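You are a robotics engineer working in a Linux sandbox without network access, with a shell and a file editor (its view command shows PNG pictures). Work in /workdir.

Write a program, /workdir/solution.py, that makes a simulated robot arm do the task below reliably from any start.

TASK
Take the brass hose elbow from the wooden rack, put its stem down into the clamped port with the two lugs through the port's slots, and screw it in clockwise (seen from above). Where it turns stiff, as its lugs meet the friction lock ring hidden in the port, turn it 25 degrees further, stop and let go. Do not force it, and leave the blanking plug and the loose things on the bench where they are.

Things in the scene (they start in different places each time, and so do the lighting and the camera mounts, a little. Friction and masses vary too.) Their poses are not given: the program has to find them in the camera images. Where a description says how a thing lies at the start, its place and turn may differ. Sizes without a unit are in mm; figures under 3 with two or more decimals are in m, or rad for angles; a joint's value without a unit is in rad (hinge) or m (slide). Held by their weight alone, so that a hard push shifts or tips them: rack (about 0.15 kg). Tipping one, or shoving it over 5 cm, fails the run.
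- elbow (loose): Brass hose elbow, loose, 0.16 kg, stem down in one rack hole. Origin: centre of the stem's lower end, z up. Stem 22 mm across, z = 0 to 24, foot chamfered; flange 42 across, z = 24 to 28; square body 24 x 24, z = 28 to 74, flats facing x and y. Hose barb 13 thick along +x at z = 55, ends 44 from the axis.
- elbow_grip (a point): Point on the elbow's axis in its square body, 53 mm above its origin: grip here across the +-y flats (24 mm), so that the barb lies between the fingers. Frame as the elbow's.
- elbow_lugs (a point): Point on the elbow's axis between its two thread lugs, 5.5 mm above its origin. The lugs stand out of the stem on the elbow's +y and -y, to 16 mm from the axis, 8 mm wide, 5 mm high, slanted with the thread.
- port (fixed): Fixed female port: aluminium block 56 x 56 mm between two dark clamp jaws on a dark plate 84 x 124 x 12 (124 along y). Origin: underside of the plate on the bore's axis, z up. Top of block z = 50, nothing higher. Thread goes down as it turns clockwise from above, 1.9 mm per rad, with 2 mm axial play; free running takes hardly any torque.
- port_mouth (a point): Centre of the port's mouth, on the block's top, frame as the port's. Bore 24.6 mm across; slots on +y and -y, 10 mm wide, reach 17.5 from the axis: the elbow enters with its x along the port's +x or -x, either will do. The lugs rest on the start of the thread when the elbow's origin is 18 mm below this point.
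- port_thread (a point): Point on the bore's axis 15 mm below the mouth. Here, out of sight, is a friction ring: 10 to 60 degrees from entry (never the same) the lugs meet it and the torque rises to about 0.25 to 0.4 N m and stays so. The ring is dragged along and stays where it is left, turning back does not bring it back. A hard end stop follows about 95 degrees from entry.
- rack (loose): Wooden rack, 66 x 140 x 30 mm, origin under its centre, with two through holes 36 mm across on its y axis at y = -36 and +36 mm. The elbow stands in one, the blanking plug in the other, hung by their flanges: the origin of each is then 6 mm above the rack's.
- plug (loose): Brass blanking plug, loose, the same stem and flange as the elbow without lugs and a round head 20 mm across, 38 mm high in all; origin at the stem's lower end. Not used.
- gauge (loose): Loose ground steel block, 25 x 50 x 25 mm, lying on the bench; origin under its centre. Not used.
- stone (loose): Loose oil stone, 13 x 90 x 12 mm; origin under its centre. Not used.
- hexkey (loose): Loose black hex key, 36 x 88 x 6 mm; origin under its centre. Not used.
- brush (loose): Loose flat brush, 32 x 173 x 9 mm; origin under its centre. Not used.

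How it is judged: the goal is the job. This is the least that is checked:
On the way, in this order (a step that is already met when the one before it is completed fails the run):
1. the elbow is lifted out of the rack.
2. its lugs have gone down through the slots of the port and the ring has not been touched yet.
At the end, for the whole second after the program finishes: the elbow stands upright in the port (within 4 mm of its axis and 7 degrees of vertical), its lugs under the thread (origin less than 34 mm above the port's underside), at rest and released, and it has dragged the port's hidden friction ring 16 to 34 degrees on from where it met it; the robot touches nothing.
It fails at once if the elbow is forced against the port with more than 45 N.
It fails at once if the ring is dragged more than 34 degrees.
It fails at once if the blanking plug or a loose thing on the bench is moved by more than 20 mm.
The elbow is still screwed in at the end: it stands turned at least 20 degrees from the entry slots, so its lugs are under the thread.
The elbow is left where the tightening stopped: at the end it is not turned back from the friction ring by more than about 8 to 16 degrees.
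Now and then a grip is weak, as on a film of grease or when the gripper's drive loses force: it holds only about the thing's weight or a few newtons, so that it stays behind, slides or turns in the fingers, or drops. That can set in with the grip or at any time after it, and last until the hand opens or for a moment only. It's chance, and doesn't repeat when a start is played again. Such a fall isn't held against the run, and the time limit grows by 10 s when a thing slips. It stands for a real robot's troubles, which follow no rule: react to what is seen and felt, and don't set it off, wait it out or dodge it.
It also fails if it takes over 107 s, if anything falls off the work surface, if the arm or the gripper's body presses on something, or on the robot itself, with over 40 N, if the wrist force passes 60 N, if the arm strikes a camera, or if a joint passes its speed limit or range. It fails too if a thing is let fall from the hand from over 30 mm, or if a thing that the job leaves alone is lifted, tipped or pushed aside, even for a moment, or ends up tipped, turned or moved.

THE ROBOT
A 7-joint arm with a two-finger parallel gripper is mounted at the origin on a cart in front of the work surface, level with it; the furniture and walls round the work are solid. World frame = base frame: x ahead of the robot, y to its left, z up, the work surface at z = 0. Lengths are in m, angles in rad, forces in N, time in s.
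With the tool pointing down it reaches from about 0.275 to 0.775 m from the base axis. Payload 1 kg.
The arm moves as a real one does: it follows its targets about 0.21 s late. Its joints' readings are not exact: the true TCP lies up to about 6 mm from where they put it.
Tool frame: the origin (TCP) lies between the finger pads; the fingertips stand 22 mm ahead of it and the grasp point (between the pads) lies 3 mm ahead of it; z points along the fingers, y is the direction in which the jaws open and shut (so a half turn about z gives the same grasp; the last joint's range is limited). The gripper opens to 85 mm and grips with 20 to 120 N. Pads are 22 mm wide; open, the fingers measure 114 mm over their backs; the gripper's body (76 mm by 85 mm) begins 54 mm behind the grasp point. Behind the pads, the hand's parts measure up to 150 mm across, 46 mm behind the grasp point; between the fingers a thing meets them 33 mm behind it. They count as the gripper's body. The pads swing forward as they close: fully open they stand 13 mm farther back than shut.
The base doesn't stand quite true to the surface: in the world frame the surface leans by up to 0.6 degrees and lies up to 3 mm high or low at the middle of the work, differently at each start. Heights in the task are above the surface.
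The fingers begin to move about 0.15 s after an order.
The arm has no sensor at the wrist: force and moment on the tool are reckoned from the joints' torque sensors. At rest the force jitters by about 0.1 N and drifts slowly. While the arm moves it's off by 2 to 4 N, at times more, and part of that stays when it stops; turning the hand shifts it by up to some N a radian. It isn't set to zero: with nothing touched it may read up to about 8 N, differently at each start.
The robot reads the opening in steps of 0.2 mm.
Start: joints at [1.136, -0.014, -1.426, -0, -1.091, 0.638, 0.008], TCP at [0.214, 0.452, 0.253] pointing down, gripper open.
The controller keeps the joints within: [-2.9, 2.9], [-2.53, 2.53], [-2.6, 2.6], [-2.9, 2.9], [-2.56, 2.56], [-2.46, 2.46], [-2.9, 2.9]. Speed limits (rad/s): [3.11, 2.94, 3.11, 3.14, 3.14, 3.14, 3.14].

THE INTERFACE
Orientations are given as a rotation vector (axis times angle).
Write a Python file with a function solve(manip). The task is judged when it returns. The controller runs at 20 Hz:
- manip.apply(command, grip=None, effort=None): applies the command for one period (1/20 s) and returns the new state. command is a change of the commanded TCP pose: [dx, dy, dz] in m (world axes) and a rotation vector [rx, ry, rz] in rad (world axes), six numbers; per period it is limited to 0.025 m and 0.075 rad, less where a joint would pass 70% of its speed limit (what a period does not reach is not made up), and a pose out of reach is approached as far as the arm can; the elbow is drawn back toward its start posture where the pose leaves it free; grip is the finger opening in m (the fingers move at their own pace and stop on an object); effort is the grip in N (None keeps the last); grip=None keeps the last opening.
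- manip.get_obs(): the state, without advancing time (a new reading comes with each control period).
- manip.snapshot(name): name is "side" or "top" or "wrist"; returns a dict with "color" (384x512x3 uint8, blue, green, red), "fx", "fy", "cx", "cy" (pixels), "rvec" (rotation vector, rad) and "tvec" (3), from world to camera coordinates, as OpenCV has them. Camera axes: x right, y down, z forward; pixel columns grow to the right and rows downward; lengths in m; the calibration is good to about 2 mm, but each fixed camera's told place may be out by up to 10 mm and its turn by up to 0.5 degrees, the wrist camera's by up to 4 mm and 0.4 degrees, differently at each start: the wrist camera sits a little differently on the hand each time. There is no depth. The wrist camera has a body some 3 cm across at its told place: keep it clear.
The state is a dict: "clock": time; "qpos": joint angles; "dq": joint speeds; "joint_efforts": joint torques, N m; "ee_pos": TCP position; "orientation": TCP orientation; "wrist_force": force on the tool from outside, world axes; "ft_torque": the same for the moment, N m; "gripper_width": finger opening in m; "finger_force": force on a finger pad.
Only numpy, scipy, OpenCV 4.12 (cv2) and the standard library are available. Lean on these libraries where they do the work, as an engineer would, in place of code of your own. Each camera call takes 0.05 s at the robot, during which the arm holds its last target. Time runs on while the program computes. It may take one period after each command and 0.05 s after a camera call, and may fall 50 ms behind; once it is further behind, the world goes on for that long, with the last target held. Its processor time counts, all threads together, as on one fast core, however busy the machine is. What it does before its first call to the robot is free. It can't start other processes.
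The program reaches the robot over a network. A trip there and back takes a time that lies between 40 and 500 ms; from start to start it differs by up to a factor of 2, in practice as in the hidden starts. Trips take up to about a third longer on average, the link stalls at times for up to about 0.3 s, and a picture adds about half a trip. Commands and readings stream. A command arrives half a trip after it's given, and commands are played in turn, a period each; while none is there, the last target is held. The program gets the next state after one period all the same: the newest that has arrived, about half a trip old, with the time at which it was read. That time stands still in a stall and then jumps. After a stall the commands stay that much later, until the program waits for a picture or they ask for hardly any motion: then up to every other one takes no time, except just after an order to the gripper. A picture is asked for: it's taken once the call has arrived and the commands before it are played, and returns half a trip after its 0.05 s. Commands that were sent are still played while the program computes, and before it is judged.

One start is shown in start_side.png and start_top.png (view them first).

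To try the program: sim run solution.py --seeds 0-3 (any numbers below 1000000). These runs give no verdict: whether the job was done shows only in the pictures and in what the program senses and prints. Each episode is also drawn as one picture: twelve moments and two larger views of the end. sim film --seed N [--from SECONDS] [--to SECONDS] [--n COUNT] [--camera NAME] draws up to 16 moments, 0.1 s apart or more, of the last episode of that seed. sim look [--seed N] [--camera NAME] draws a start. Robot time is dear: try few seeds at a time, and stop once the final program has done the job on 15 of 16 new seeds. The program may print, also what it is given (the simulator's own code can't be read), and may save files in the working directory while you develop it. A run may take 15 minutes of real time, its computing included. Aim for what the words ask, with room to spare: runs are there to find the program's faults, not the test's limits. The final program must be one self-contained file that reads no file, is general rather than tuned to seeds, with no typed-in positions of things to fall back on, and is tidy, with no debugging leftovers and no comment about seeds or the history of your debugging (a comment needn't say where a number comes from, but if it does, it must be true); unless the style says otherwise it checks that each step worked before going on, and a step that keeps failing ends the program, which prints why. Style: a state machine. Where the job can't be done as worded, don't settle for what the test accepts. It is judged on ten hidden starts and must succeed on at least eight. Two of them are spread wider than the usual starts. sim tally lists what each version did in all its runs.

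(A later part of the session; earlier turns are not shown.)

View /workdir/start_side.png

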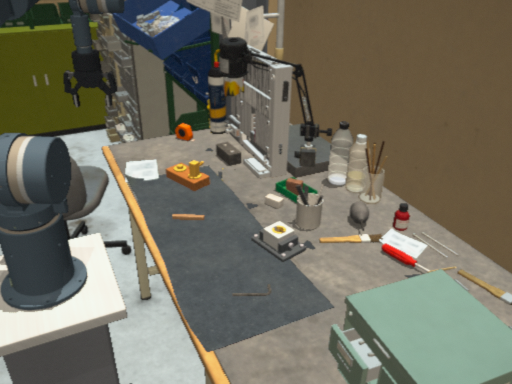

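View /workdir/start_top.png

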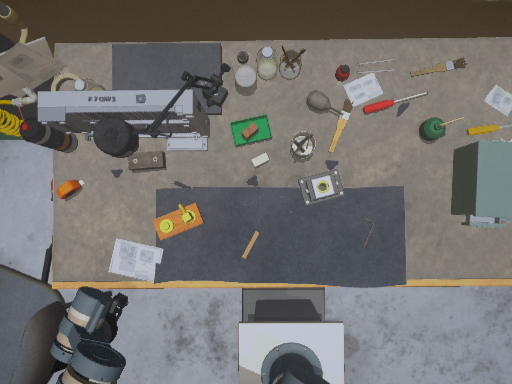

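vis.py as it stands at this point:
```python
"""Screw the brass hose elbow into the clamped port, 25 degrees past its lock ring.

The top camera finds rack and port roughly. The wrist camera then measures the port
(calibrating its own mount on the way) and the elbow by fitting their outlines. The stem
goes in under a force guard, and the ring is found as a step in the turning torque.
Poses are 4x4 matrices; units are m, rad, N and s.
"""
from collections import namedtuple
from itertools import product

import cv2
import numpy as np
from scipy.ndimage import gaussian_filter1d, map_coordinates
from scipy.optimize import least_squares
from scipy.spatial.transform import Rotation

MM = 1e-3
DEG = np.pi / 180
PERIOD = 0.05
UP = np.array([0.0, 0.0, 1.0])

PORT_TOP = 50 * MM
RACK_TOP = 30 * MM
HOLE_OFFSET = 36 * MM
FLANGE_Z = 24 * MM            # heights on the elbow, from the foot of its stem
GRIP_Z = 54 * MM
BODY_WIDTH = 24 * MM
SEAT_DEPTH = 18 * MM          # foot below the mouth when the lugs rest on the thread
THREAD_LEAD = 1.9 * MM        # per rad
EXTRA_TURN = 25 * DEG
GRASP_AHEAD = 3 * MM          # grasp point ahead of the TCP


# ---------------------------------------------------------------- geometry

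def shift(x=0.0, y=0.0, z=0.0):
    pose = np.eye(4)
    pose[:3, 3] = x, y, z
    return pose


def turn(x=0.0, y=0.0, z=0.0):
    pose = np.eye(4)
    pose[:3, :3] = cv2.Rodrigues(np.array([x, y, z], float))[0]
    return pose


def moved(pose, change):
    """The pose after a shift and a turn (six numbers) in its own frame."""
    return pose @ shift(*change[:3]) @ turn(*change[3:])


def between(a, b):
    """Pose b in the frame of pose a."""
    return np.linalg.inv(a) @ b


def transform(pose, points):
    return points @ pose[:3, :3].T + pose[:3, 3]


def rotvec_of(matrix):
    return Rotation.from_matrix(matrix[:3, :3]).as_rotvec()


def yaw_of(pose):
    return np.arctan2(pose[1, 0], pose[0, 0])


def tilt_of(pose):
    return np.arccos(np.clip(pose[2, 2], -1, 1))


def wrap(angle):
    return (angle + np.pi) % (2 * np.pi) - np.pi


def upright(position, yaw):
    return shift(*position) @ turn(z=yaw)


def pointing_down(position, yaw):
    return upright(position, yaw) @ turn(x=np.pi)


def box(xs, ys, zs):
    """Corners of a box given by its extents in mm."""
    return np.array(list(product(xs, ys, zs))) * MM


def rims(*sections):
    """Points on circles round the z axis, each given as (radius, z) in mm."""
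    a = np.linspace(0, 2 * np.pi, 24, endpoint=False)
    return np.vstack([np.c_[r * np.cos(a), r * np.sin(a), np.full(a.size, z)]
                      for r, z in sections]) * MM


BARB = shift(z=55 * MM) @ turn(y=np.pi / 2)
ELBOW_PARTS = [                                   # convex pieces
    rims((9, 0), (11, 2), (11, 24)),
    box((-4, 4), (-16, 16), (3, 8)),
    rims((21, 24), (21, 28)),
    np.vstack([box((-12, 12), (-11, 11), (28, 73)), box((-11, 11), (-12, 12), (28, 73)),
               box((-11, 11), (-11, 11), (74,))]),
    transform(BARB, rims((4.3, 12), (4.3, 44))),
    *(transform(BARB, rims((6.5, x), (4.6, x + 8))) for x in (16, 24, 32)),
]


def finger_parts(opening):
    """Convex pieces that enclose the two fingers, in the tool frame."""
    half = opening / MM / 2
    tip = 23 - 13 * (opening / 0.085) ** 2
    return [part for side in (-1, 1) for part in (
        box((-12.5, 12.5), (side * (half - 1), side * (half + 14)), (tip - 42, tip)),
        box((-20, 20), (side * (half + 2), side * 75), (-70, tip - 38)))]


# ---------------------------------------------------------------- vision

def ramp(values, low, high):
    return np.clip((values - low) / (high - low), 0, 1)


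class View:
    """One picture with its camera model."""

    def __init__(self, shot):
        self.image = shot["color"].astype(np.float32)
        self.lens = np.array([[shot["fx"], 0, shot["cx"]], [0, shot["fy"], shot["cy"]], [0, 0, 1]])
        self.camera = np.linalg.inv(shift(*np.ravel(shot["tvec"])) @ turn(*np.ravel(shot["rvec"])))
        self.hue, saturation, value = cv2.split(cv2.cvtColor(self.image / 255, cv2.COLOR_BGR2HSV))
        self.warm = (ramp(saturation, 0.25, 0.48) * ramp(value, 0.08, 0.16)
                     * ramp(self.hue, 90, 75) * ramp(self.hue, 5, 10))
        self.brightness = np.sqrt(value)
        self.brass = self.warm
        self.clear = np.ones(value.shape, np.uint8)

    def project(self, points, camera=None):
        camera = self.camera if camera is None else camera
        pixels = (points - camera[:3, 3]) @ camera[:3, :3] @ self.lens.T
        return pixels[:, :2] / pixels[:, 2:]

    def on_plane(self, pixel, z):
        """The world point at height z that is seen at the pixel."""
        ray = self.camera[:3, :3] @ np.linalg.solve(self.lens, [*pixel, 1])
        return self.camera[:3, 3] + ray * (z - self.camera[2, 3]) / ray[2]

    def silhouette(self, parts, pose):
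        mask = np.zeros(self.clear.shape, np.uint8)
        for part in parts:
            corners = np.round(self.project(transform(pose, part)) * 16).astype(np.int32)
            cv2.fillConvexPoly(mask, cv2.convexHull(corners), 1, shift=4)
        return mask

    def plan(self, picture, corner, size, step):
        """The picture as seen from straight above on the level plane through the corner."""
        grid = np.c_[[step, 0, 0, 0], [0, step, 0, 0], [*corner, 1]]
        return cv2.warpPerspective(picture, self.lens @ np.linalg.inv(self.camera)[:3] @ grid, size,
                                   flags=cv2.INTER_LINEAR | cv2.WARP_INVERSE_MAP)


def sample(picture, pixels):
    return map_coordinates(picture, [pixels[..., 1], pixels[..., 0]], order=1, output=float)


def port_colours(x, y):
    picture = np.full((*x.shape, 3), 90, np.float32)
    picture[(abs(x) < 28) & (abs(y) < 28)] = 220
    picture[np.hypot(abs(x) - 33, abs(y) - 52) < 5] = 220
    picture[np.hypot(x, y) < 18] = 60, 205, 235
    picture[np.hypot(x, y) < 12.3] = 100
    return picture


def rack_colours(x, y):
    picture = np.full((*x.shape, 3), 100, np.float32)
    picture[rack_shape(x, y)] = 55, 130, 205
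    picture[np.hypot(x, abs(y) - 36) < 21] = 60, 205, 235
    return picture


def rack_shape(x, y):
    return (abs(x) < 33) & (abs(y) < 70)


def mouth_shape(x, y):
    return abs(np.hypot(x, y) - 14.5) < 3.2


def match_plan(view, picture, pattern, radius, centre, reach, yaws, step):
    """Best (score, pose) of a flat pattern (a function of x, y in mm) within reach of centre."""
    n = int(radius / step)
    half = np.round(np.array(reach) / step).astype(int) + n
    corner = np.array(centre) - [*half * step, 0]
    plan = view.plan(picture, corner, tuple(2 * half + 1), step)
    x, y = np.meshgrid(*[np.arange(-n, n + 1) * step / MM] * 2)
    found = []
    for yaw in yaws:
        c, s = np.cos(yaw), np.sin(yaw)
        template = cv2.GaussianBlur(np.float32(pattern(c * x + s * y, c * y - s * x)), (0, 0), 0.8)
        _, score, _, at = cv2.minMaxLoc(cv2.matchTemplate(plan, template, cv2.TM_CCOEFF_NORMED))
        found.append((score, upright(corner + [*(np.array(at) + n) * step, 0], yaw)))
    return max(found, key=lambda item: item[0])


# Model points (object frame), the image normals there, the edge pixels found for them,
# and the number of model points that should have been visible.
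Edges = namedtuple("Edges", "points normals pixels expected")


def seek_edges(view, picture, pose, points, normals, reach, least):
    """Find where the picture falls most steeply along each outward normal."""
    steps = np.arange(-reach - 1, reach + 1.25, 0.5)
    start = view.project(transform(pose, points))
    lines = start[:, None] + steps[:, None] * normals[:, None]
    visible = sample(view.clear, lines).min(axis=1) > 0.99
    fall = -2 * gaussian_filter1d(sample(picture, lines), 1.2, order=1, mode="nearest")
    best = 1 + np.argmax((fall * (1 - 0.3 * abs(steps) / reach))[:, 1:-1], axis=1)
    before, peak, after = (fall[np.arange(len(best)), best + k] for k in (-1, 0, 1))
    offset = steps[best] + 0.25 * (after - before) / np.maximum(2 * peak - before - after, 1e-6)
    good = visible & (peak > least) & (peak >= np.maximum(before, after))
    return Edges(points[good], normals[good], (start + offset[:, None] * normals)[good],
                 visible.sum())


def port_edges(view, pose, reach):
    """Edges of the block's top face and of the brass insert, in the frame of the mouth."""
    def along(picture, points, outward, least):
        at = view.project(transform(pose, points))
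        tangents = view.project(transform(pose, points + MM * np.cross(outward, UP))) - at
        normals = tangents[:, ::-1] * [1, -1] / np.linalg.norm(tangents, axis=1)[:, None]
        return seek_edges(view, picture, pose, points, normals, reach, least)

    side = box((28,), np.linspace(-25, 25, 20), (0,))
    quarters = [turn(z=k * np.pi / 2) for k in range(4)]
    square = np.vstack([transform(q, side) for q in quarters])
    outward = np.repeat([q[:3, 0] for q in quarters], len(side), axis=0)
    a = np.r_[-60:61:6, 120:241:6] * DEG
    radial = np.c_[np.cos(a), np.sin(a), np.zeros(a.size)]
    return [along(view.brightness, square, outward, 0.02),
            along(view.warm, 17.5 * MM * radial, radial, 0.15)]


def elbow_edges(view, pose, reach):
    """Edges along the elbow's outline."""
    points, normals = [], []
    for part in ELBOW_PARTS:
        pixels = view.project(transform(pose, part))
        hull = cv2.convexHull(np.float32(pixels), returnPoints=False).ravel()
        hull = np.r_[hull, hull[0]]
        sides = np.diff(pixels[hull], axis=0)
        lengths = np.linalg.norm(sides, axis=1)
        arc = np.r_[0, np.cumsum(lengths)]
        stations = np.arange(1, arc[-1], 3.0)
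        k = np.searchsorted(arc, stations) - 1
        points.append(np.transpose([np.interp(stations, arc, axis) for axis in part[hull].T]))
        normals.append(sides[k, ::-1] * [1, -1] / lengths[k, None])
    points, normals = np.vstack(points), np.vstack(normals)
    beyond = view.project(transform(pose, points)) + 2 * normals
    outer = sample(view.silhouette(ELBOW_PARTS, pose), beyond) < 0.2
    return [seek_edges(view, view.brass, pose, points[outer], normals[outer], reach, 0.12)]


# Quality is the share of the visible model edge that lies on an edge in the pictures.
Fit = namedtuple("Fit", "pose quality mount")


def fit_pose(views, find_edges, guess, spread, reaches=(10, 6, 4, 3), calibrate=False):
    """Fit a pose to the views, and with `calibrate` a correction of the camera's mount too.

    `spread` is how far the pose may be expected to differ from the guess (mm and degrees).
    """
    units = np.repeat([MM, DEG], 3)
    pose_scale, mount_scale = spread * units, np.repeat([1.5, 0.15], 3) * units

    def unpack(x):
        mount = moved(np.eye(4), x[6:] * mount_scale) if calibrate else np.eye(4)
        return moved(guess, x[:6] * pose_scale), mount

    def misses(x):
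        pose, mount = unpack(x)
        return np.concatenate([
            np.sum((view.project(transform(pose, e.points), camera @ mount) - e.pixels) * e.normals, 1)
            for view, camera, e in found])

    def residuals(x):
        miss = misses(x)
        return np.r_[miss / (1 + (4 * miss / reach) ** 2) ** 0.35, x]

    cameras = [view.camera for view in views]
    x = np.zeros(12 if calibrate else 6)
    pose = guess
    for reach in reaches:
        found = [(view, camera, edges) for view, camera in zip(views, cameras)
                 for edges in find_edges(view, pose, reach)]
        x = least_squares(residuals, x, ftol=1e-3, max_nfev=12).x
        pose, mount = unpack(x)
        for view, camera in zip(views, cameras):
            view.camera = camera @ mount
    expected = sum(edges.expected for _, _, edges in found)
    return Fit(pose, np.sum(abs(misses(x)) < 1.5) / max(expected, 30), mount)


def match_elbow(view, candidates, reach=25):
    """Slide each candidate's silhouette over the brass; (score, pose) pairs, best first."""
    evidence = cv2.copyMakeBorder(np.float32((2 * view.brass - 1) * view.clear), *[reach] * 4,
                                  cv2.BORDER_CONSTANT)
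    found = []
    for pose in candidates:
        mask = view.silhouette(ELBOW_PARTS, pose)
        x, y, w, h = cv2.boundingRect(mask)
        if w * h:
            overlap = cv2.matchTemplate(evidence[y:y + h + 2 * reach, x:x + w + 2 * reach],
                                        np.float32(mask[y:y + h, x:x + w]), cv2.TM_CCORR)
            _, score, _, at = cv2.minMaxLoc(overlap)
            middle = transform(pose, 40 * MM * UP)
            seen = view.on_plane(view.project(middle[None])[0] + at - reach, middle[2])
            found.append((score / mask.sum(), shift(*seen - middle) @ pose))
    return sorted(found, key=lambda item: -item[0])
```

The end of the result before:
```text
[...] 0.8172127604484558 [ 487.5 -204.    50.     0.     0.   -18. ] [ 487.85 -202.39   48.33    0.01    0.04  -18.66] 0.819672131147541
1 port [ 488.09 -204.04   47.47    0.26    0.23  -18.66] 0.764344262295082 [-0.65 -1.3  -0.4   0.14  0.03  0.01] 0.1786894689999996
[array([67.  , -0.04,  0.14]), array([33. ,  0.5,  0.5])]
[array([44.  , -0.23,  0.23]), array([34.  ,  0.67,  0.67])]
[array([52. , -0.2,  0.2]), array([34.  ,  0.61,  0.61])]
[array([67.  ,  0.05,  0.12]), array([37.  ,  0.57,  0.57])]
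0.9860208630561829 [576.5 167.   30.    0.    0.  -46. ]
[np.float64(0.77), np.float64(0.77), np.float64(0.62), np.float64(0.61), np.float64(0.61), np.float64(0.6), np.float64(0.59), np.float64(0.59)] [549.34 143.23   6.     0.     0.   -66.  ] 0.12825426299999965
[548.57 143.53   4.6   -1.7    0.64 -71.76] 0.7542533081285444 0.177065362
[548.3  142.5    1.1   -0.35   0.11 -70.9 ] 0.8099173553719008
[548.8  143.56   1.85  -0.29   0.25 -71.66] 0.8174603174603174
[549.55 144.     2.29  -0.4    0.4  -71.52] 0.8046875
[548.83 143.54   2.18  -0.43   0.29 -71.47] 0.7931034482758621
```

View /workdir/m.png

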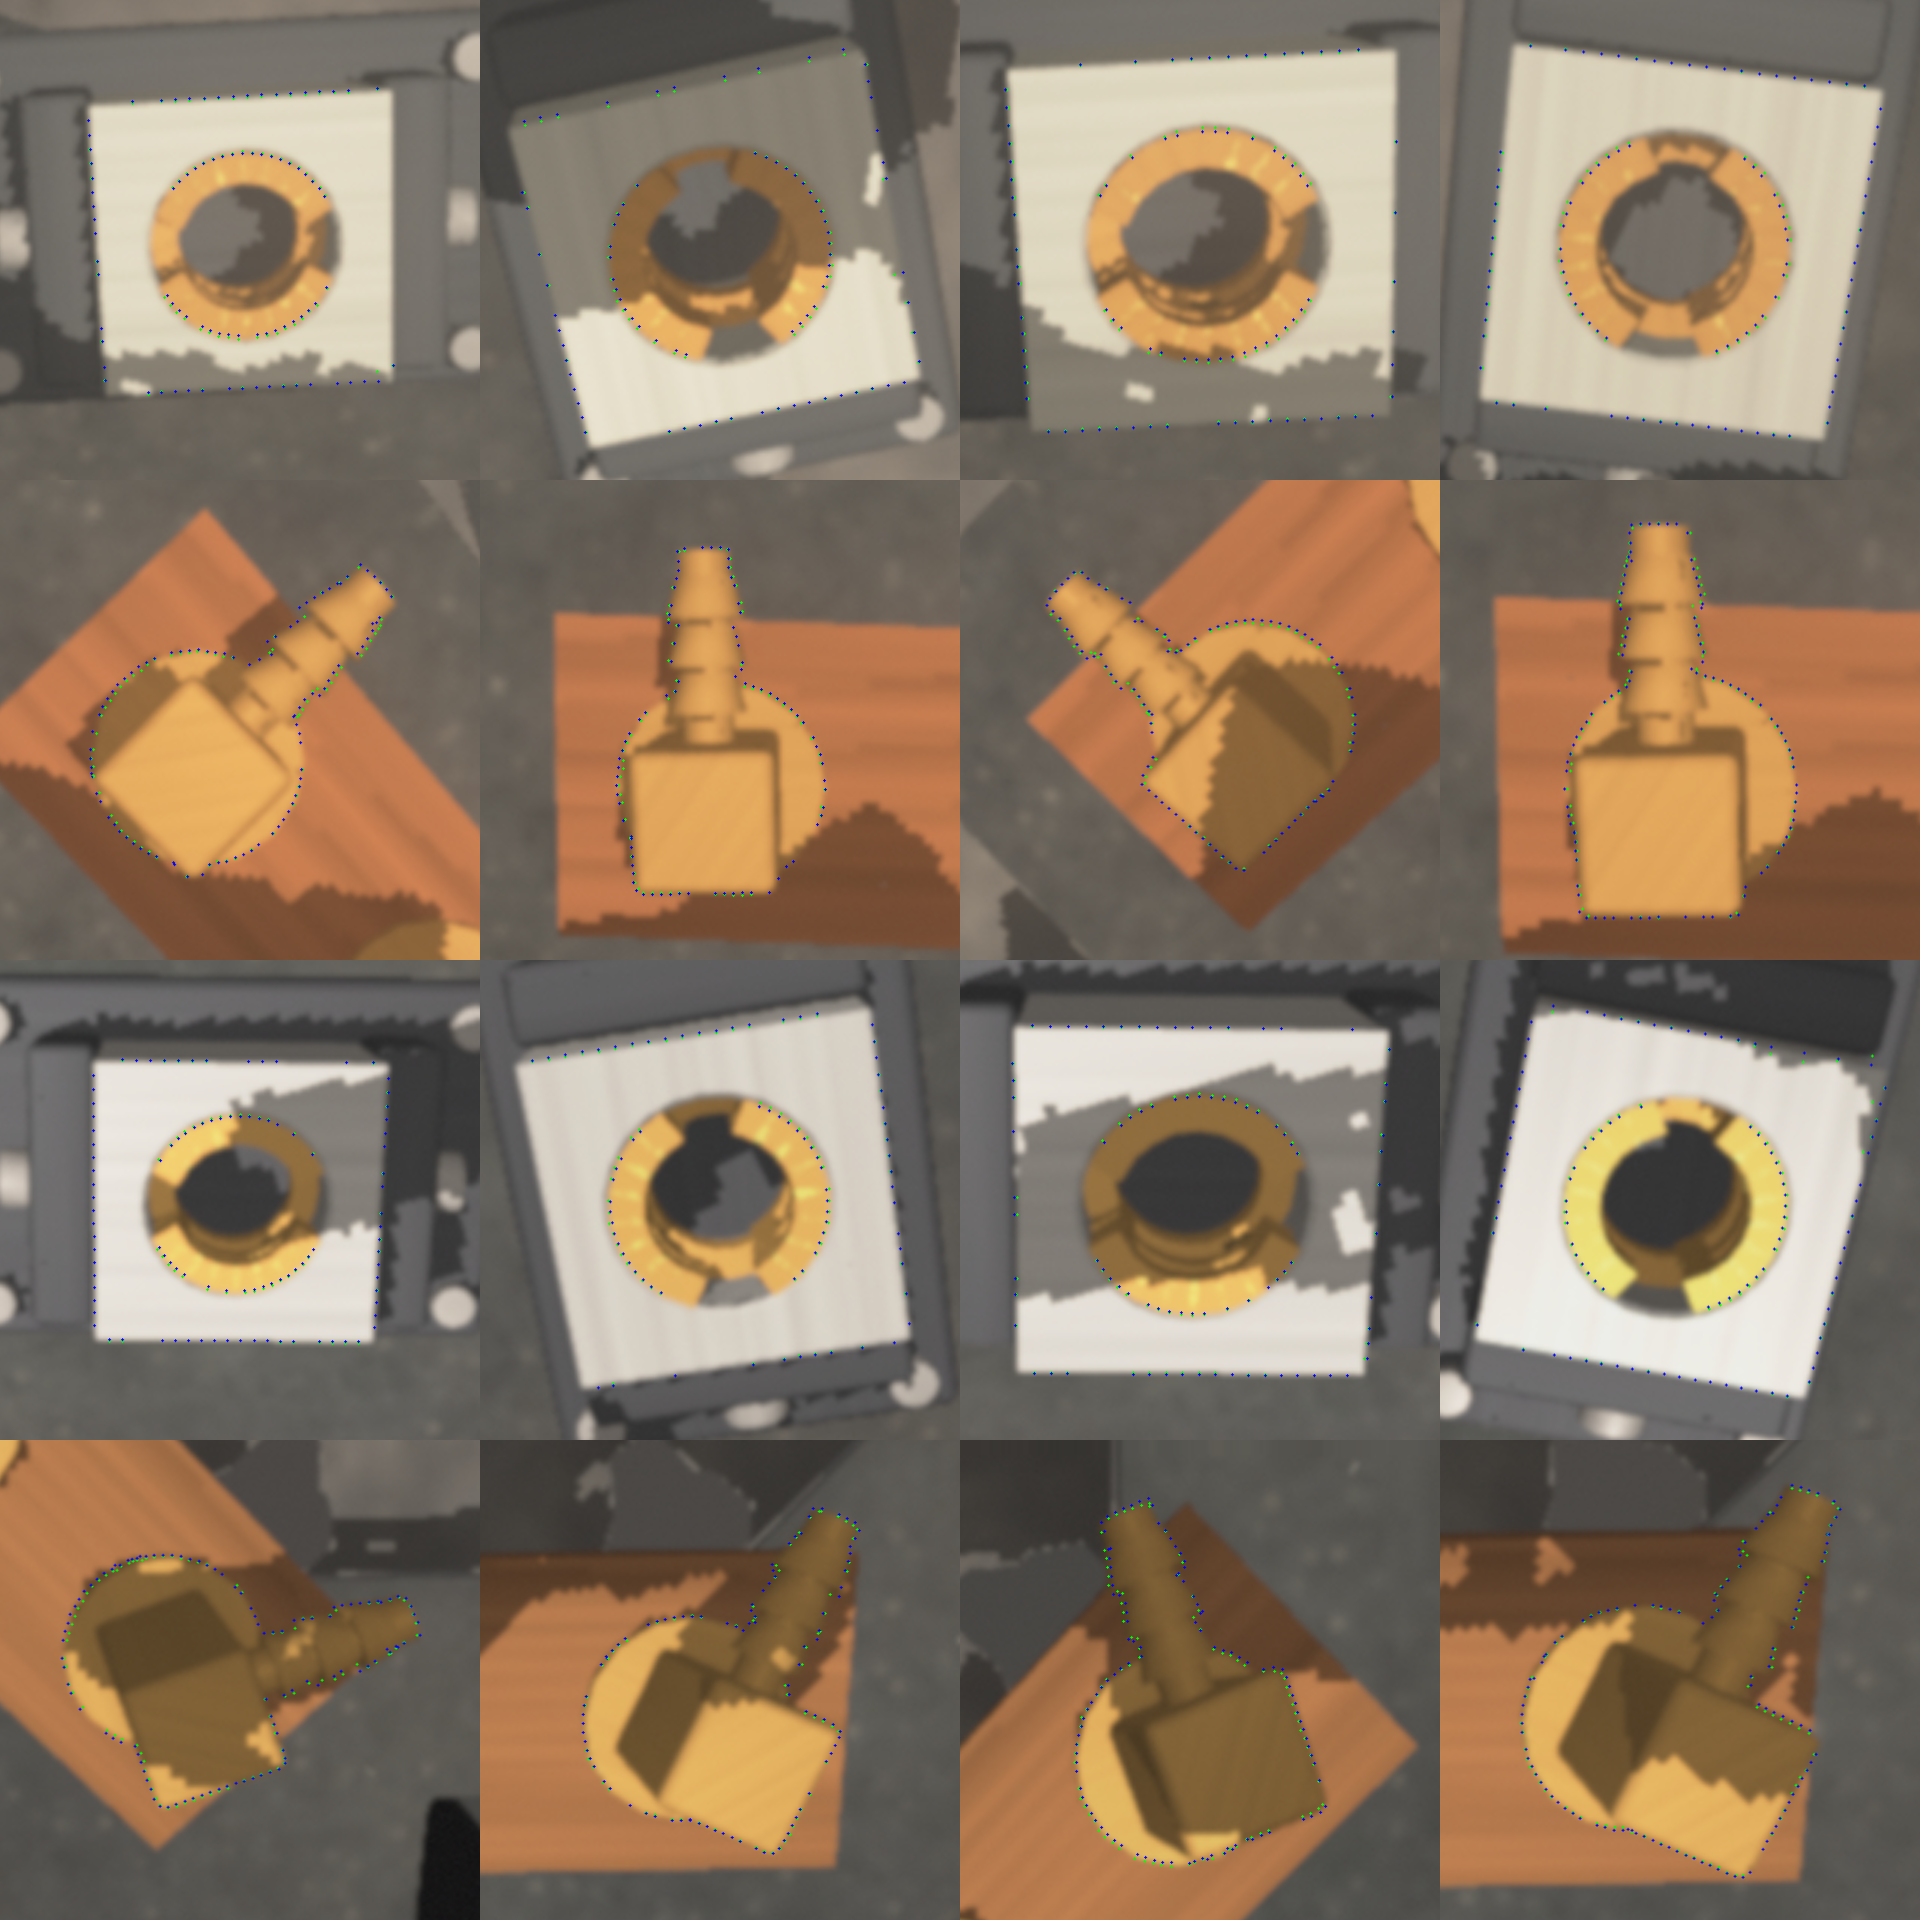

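```bash
cd /workdir; python3 - <<'E'
s=open('vis.py').read()
s=s.replace('''    best = 1 + np.argmax((fall * (1 - 0.3 * abs(steps) / reach))[:, 1:-1], axis=1)
''','''    peaks = fall * (fall == maximum_filter1d(fall, 3)) * (1 - 0.3 * abs(steps) / reach)
    best = 1 + np.argmax(peaks[:, 1:-1], axis=1)
''').replace("gaussian_filter1d, map_coordinates","gaussian_filter1d, map_coordinates, maximum_filter1d").replace("17.5 * MM * radial","17.8 * MM * radial")
s=s.replace("step, 0]\n    plan","step, 0]\n    plan")
open('vis.py','w').write(s)
E
cat > arm.py <<'E'


# ---------------------------------------------------------------- robot

class Arm:
    """Keeps track of the commanded pose and wraps the streaming interface."""

    def __init__(self, manip):
        self.manip = manip
        camera = View(manip.snapshot("wrist")).camera
        self.obs = manip.get_obs()
        self.target = self.pose
        self.told_mount = between(self.pose, camera)
        self.mount_error = np.eye(4)

    @property
    def pose(self):
        return shift(*self.obs["ee_pos"]) @ turn(*self.obs["orientation"])

    @property
    def force(self):
        return np.array(self.obs["wrist_force"])

    @property
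    def width(self):
        return self.obs["gripper_width"]

    @property
    def clock(self):
        return self.obs["clock"]

    def step(self, target=None, **gripper):
        target = self.target if target is None else target
        change = np.r_[target[:3, 3] - self.target[:3, 3],
                       rotvec_of(target @ np.linalg.inv(self.target))]
        self.obs = self.manip.apply(change, **gripper)
        self.target = target

    def path(self, goal, speed=0.35, spin=1.3):
        """Poses, one a period, of a smooth straight move with the given peak speeds."""
        start = self.target
        travel = goal[:3, 3] - start[:3, 3]
        twist = rotvec_of(between(start, goal))
        duration = max(1.5 * np.linalg.norm(travel) / speed, 1.5 * np.linalg.norm(twist) / spin,
                       np.sqrt(4 * np.linalg.norm(travel)), 0.2)
        u = np.linspace(0, 1, int(duration / PERIOD) + 2)[1:]
        return [shift(*s * travel) @ start @ turn(*s * twist) for s in u * u * (3 - 2 * u)]

    def move(self, goal, **speeds):
        for pose in self.path(goal, **speeds):
            self.step(pose)

    def hold(self, seconds):
        for _ in range(round(seconds / PERIOD)):
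            self.step()

    def look(self):
        """Let the arm come to rest and take a wrist picture; the readings are current after it."""
        self.hold(0.35)
        view = View(self.manip.snapshot("wrist"))
        self.obs = self.manip.get_obs()
        view.hand = view.camera @ np.linalg.inv(self.told_mount)
        view.camera = view.camera @ self.mount_error
        view.clear = 1 - view.silhouette(finger_parts(self.width), view.hand)
        return view
E
cat > rec.py <<'E'

import pickle as _pk, time as _tm
_solve=solve
class _Rec:
    def __init__(s,m): s.m=m; s.log=[]; s.shots=[]; s.tag=''
    def apply(s,c,grip=None,effort=None):
        o=s.m.apply(c,grip=grip,effort=effort); s.log.append((s.tag,np.array(c),grip,o)); return o
    def get_obs(s): return s.m.get_obs()
    def snapshot(s,n):
        r=s.m.snapshot(n); s.shots.append((n+':'+s.tag,r,s.m.get_obs())); return r
def solve(m):
    np.set_printoptions(precision=2,suppress=True,linewidth=200)
    r=_Rec(m); name='d/r_%d.pkl'%(_tm.time()*1000%1e9); print(name)
    try: _solve(r)
    finally: _pk.dump((r.shots,r.log),open(name,'wb'))
def show(p): return np.r_[p[:3,3]/MM, Rotation.from_matrix(p[:3,:3]).as_euler('ZYX')[::-1]/DEG]
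E
cat > p2.py <<'E'

def solve(m):
    a=Arm(m); top=View(m.snapshot('top')); Y=np.arange(-90,90,6)*DEG
    s1,port=match_plan(top,top.image,port_colours,.075,[.5,0,.05],(.25,.55),Y,3*MM)
    s2,rack=match_plan(top,top.image,rack_colours,.085,[.5,0,.03],(.25,.55),Y,3*MM)
    print(s1,s2)
    def look(p,yaw,z,back):
        a.move(pointing_down([*p[:2,3],z],yaw)@shift(-back)); return a.look()
    V=[];G=[]
    for d,z in ((1.2,.15),(0,.11),(-1.2,.11)):
        v=look(port,yaw_of(port)+d,z,.02);V.append(v)
        sc,g=match_plan(v,v.warm,mouth_shape,.027,[*port[:2,3],.05],(.04,.04),[yaw_of(port)],MM)
        p=fit_pose([v],port_edges,g,(10,10,5,.3,.3,5)).pose; G.append(p[:3,3]); port=upright(np.mean(G,0),yaw_of(p))
    f=fit_pose(V,port_edges,port,(10,10,5,.3,.3,5),(14,8,4,3),True); port=f.pose; a.mount_error=f.mount; print('port',show(port),f.quality,show(f.mount),a.clock)
    v=look(rack,yaw_of(rack),.15,.03); wh=np.percentile(v.hue[v.warm>.9],30)
    def B(v): v.brass=v.warm*ramp(v.hue,wh+2,wh+9); return v
    sc,rack=match_plan(v,v.warm,rack_shape,.09,rack[:3,3],(.04,.04),yaw_of(rack)+np.arange(-8,9,2)*DEG,1.5*MM)
    c=match_elbow(B(v),[rack@shift(0,s*.036,-.024)@turn(z=k*DEG) for s in(-1,1) for k in range(0,360,10)])
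    e=fit_pose([v],elbow_edges,c[0][1],(10,10,5,.1,.1,10)); print(c[0][0],show(e.pose),e.quality)
    v2=B(look(e.pose,yaw_of(e.pose),.11,0)); e=fit_pose([v,v2],elbow_edges,e.pose,(10,10,5,.1,.1,10)); print(show(e.pose),e.quality)
    a.target=a.pose
    e=upright(e.pose[:3,3],yaw_of(e.pose)); hand=e@shift(z=GRIP_Z+GRASP_AHEAD)@turn(x=np.pi); grip=between(hand,e)
    a.step(grip=.055,effort=80); a.move(hand,speed=.1)
    def chk(tag):
        v=B(a.look())
        for sp in ((3,3,3,3,3,3),(3,1,3,.1,.1,1)):
            f=fit_pose([v],elbow_edges,v.hand@grip,sp); print(tag,a.clock,show(between(v.hand@grip,f.pose)),f.quality,a.width,a.obs['finger_force'],a.force)
        return v,between(v.hand,f.pose)
    chk('open'); a.step(grip=0); a.hold(.8); chk('shut')
    a.move(shift(z=.06)@a.target,speed=.15); chk('up')
    a.move(port@shift(z=.016)@np.linalg.inv(grip)); v,g=chk('over')
    grip=grip@shift(between(grip,g)[0,3])
    H=lambda d,t=0: port@shift(z=-d)@turn(z=-t)@np.linalg.inv(grip)
    a.move(H(-.005)); chk('near'); print(show(between(a.target,a.pose))); a.target=a.pose; a.move(H(-.005))
    f0=a.force; d=-.005
    depth=lambda:-between(port,a.pose@grip)[2,3]
    m.tag='ins'
    for i in range(500):
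        d=max(d,min(d+.005*PERIOD,depth()+.0015)); a.step(H(d))
        if a.force[2]-f0[2]>8 or d>.023: break
    print('depth',d,depth(),a.force-f0); chk('seat'); dd=depth(); a.move(H(dd-.0008)); chk('back')
    if dd<.014: return
    m.tag='turn'; t=0; T=[]; t0=a.obs['ft_torque'][2]; end=85*DEG
    while t<end:
        t+=8*DEG*PERIOD; a.step(H(dd-.0008+THREAD_LEAD*t,t)); T.append((-yaw_of(between(port,a.pose@grip)),a.obs['ft_torque'][2]-t0))
        if end>84.9*DEG and len(T)>10 and min(x[1] for x in T[-8:])>.17: end=T[-8][0]+25*DEG; print('ring',T[-8][0]/DEG)
    a.hold(1); chk('end'); m.tag='rel'; a.step(grip=.05); a.hold(.8); chk('rel'); a.move(shift(z=.06)@a.target,speed=.15); a.look()
E
cat vis.py arm.py p2.py rec.py > probe2.py; sim run probe2.py --seeds 3-4
```

```text
seed 3: ran (30.06 s, 0.88 s of it while the program computed)
  peaks (forces smoothed over 0.04 s; joint_speed as a share of its limit): {'wrist_N': 12.48, 'joint_speed': 0.46}
  printed:
    d/r_216806112.pkl
    0.9141620397567749 0.9051570296287537
    port [502.68  10.92  48.53   0.06  -0.15   3.88] 0.855191256830601 [-0.    1.15  0.33 -0.01  0.09  0.04] 9.8167
    0.8608111845423698 [532.09 237.83   2.54   0.01   0.04 -34.31] 0.944954128440367
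    [532.03 237.64   2.57   0.07   0.14 -34.07] 0.921161825726141
    open 15.3917 [-0.16 -0.24 -0.07  0.27  0.37 -0.55] 0.8248587570621468 0.05508 0.0 [ 1.01 -1.64  0.21]
    open 15.3917 [ 0.02 -0.42 -0.28  0.1   0.04 -0.59] 0.8277777777777777 0.05508 0.0 [ 1.01 -1.64  0.21]
    shut 17.2917 [-0.45  0.04  2.85  0.33  1.92 -0.29] 0.851063829787234 0.023256 80.14409065246582 [-0.36 -2.68 12.8 ]
    shut 17.2917 [-0.03 -0.18  0.52 -0.01  0.03  0.12] 0.7252747252747253 0.023256 80.14409065246582 [-0.36 -2.68 12.8 ]
    up 18.9583 [-1.32 -0.19  1.83  0.28  2.56 -0.04] 0.8602150537634409 0.023052 83.6887800693512 [ 1.95 -0.21 -2.1 ]
    up 18.9583 [-0.63 -0.45 -1.17  0.01  0.03 -0.39] 0.6444444444444445 0.023052 83.6887800693512 [ 1.95 -0.21 -2.1 ]
    over 20.9667 [-3.79  0.01 -2.92  0.28  4.42 -0.13] 0.7717391304347826 0.023052 84.08208847045898 [ 2.19 -0.43 -1.75]
    over 20.9667 [ 0.26  0.03 -4.47  0.    0.01 -0.25] 0.6043956043956044 0.023052 84.08208847045898 [ 2.19 -0.43 -1.75]
    near 22.3083 [ 1.59  2.94 -4.5   2.1  -1.4  -1.53] 0.6703296703296703 0.023052 84.08106923103333 [ 2.17 -0.38 -1.2 ]
    near 22.3083 [ 0.03  0.24 -4.45  0.01  0.01 -0.56] 0.6333333333333333 0.023052 84.08106923103333 [ 2.17 -0.38 -1.2 ]
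    [ 0.05 -0.1   0.46 -0.04 -0.02 -0.  ]
    depth 0.004179504440035507 0.002726018589093007 [0.9  0.62 8.62]
    seat 27.1417 [-2.76  1.13 -1.91  1.03  3.95 -0.52] 0.7684210526315789 0.023052 84.29605722427368 [ 7.14 -0.29 -0.66]
    seat 27.1417 [-0.23 -0.14 -4.77  0.    0.02 -0.09] 0.7303370786516854 0.023052 84.29605722427368 [ 7.14 -0.29 -0.66]
    back 28.4917 [-2.77  1.13 -1.88  1.03  3.98 -0.53] 0.7789473684210526 0.023052 84.29556369781494 [ 7.04 -0.45 -0.69]
    back 28.4917 [-0.05 -0.18 -4.51 -0.    0.03  0.02] 0.7111111111111111 0.023052 84.29556369781494 [ 7.04 -0.45 -0.69]
seed 4: ran (42.59 s, 0.97 s of it while the program computed)
  peaks (forces smoothed over 0.04 s; joint_speed as a share of its limit): {'wrist_N': 14.83, 'joint_speed': 0.4}
  printed:
    d/r_216806112.pkl
    0.9145177602767944 0.7164922952651978
    port [441.05   3.85  51.06  -0.07   0.08 -18.83] 1.0 [ 0.1   1.76  0.5  -0.01  0.11  0.04] 8.9
    0.8391832987467448 [555.59 107.52   2.47  -0.04   0.05 -29.08] 0.9032258064516129
    [555.47 107.57   2.31  -0.11   0.16 -29.08] 0.912
    open 14.025 [-1.05  0.02  0.36 -0.51  1.08 -0.34] 0.8770949720670391 0.05508 0.0 [-2.71  2.9  -0.83]
    open 14.025 [-0.47  0.34 -0.37 -0.11  0.07 -0.3 ] 0.8651685393258427 0.05508 0.0 [-2.71  2.9  -0.83]
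    shut 15.7833 [-0.95 -0.9   3.11 -0.96  2.44 -0.37] 0.8695652173913043 0.023256 80.67095875740051 [-4.32  2.82 13.63]
    shut 15.7833 [-0.18 -0.6   0.41  0.    0.06 -0.27] 0.7666666666666667 0.023256 80.67095875740051 [-4.32  2.82 13.63]
    up 17.2083 [-1.11 -0.82  3.32 -0.82  2.72 -0.36] 0.8924731182795699 0.023052 78.55170249938965 [-4.28  2.11 -2.53]
    up 17.2083 [-0.16 -0.59  0.43  0.    0.05 -0.39] 0.7191011235955056 0.023052 78.55170249938965 [-4.28  2.11 -2.53]
    over 18.8917 [-1.42 -0.39  1.58 -0.14  1.93 -0.08] 0.7472527472527473 0.023052 78.56568217277527 [-3.94  1.87 -2.23]
    over 18.8917 [-0.14  0.17  0.38  0.01  0.02 -0.39] 0.6 0.023052 78.56568217277527 [-3.94  1.87 -2.23]
    near 19.9667 [-1.39 -0.49  1.65 -0.09  2.07 -0.04] 0.7252747252747253 0.023052 78.56871843338013 [-4.2   3.24 -2.12]
    near 19.9667 [ 0.34  0.25  0.82  0.01  0.02 -0.53] 0.7078651685393258 0.023052 78.56871843338013 [-4.2   3.24 -2.12]
    [-0.1   0.35  0.25  0.   -0.04  0.04]
    depth 0.023082640123092548 0.021739095603114066 [-4.47  0.75  1.16]
    seat 28.8333 [-1.85 -0.68  2.2  -0.39  2.81 -0.08] 0.8764044943820225 0.023052 80.18910884857178 [-11.81   3.75  11.14]
    seat 28.8333 [-0.05 -0.8   0.32 -0.01  0.04  0.29] 0.5888888888888889 0.023052 80.18910884857178 [-11.81   3.75  11.14]
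    back 29.9333 [-1.85 -0.68  2.17 -0.4   2.8  -0.1 ] 0.8764044943820225 0.023052 80.19179821014404 [-11.9    3.69  11.  ]
    back 29.9333 [-0.1  -0.82  0.25 -0.01  0.05  0.31] 0.6 0.023052 80.19179821014404 [-11.9    3.69  11.  ]
    ring 25.158462733085663
    end 37.9917 [-1.71 -0.63  1.88 -0.41  2.5  -0.06] 0.898876404494382 0.023052 78.59540820121765 [-2.55  7.75 -3.37]
    end 37.9917 [-0.07 -0.51  0.32 -0.    0.05  0.19] 0.6444444444444445 0.023052 78.59540820121765 [-2.55  7.75 -3.37]
    rel 39.7167 [-2.59 -0.66 -0.26 -0.62  5.33  3.79] 0.8192090395480226 0.04998 0.0 [-1.62  2.78 -1.72]
    rel 39.7167 [-0.32 -0.14 -0.74 -0.18  0.    2.65] 0.6179775280898876 0.04998 0.0 [-1.62  2.78 -1.72]
seed 3 drawn, picture: /workdir/pics/film_5_3.png
seed 4 drawn, picture: /workdir/pics/film_5_4.png
2 run
```

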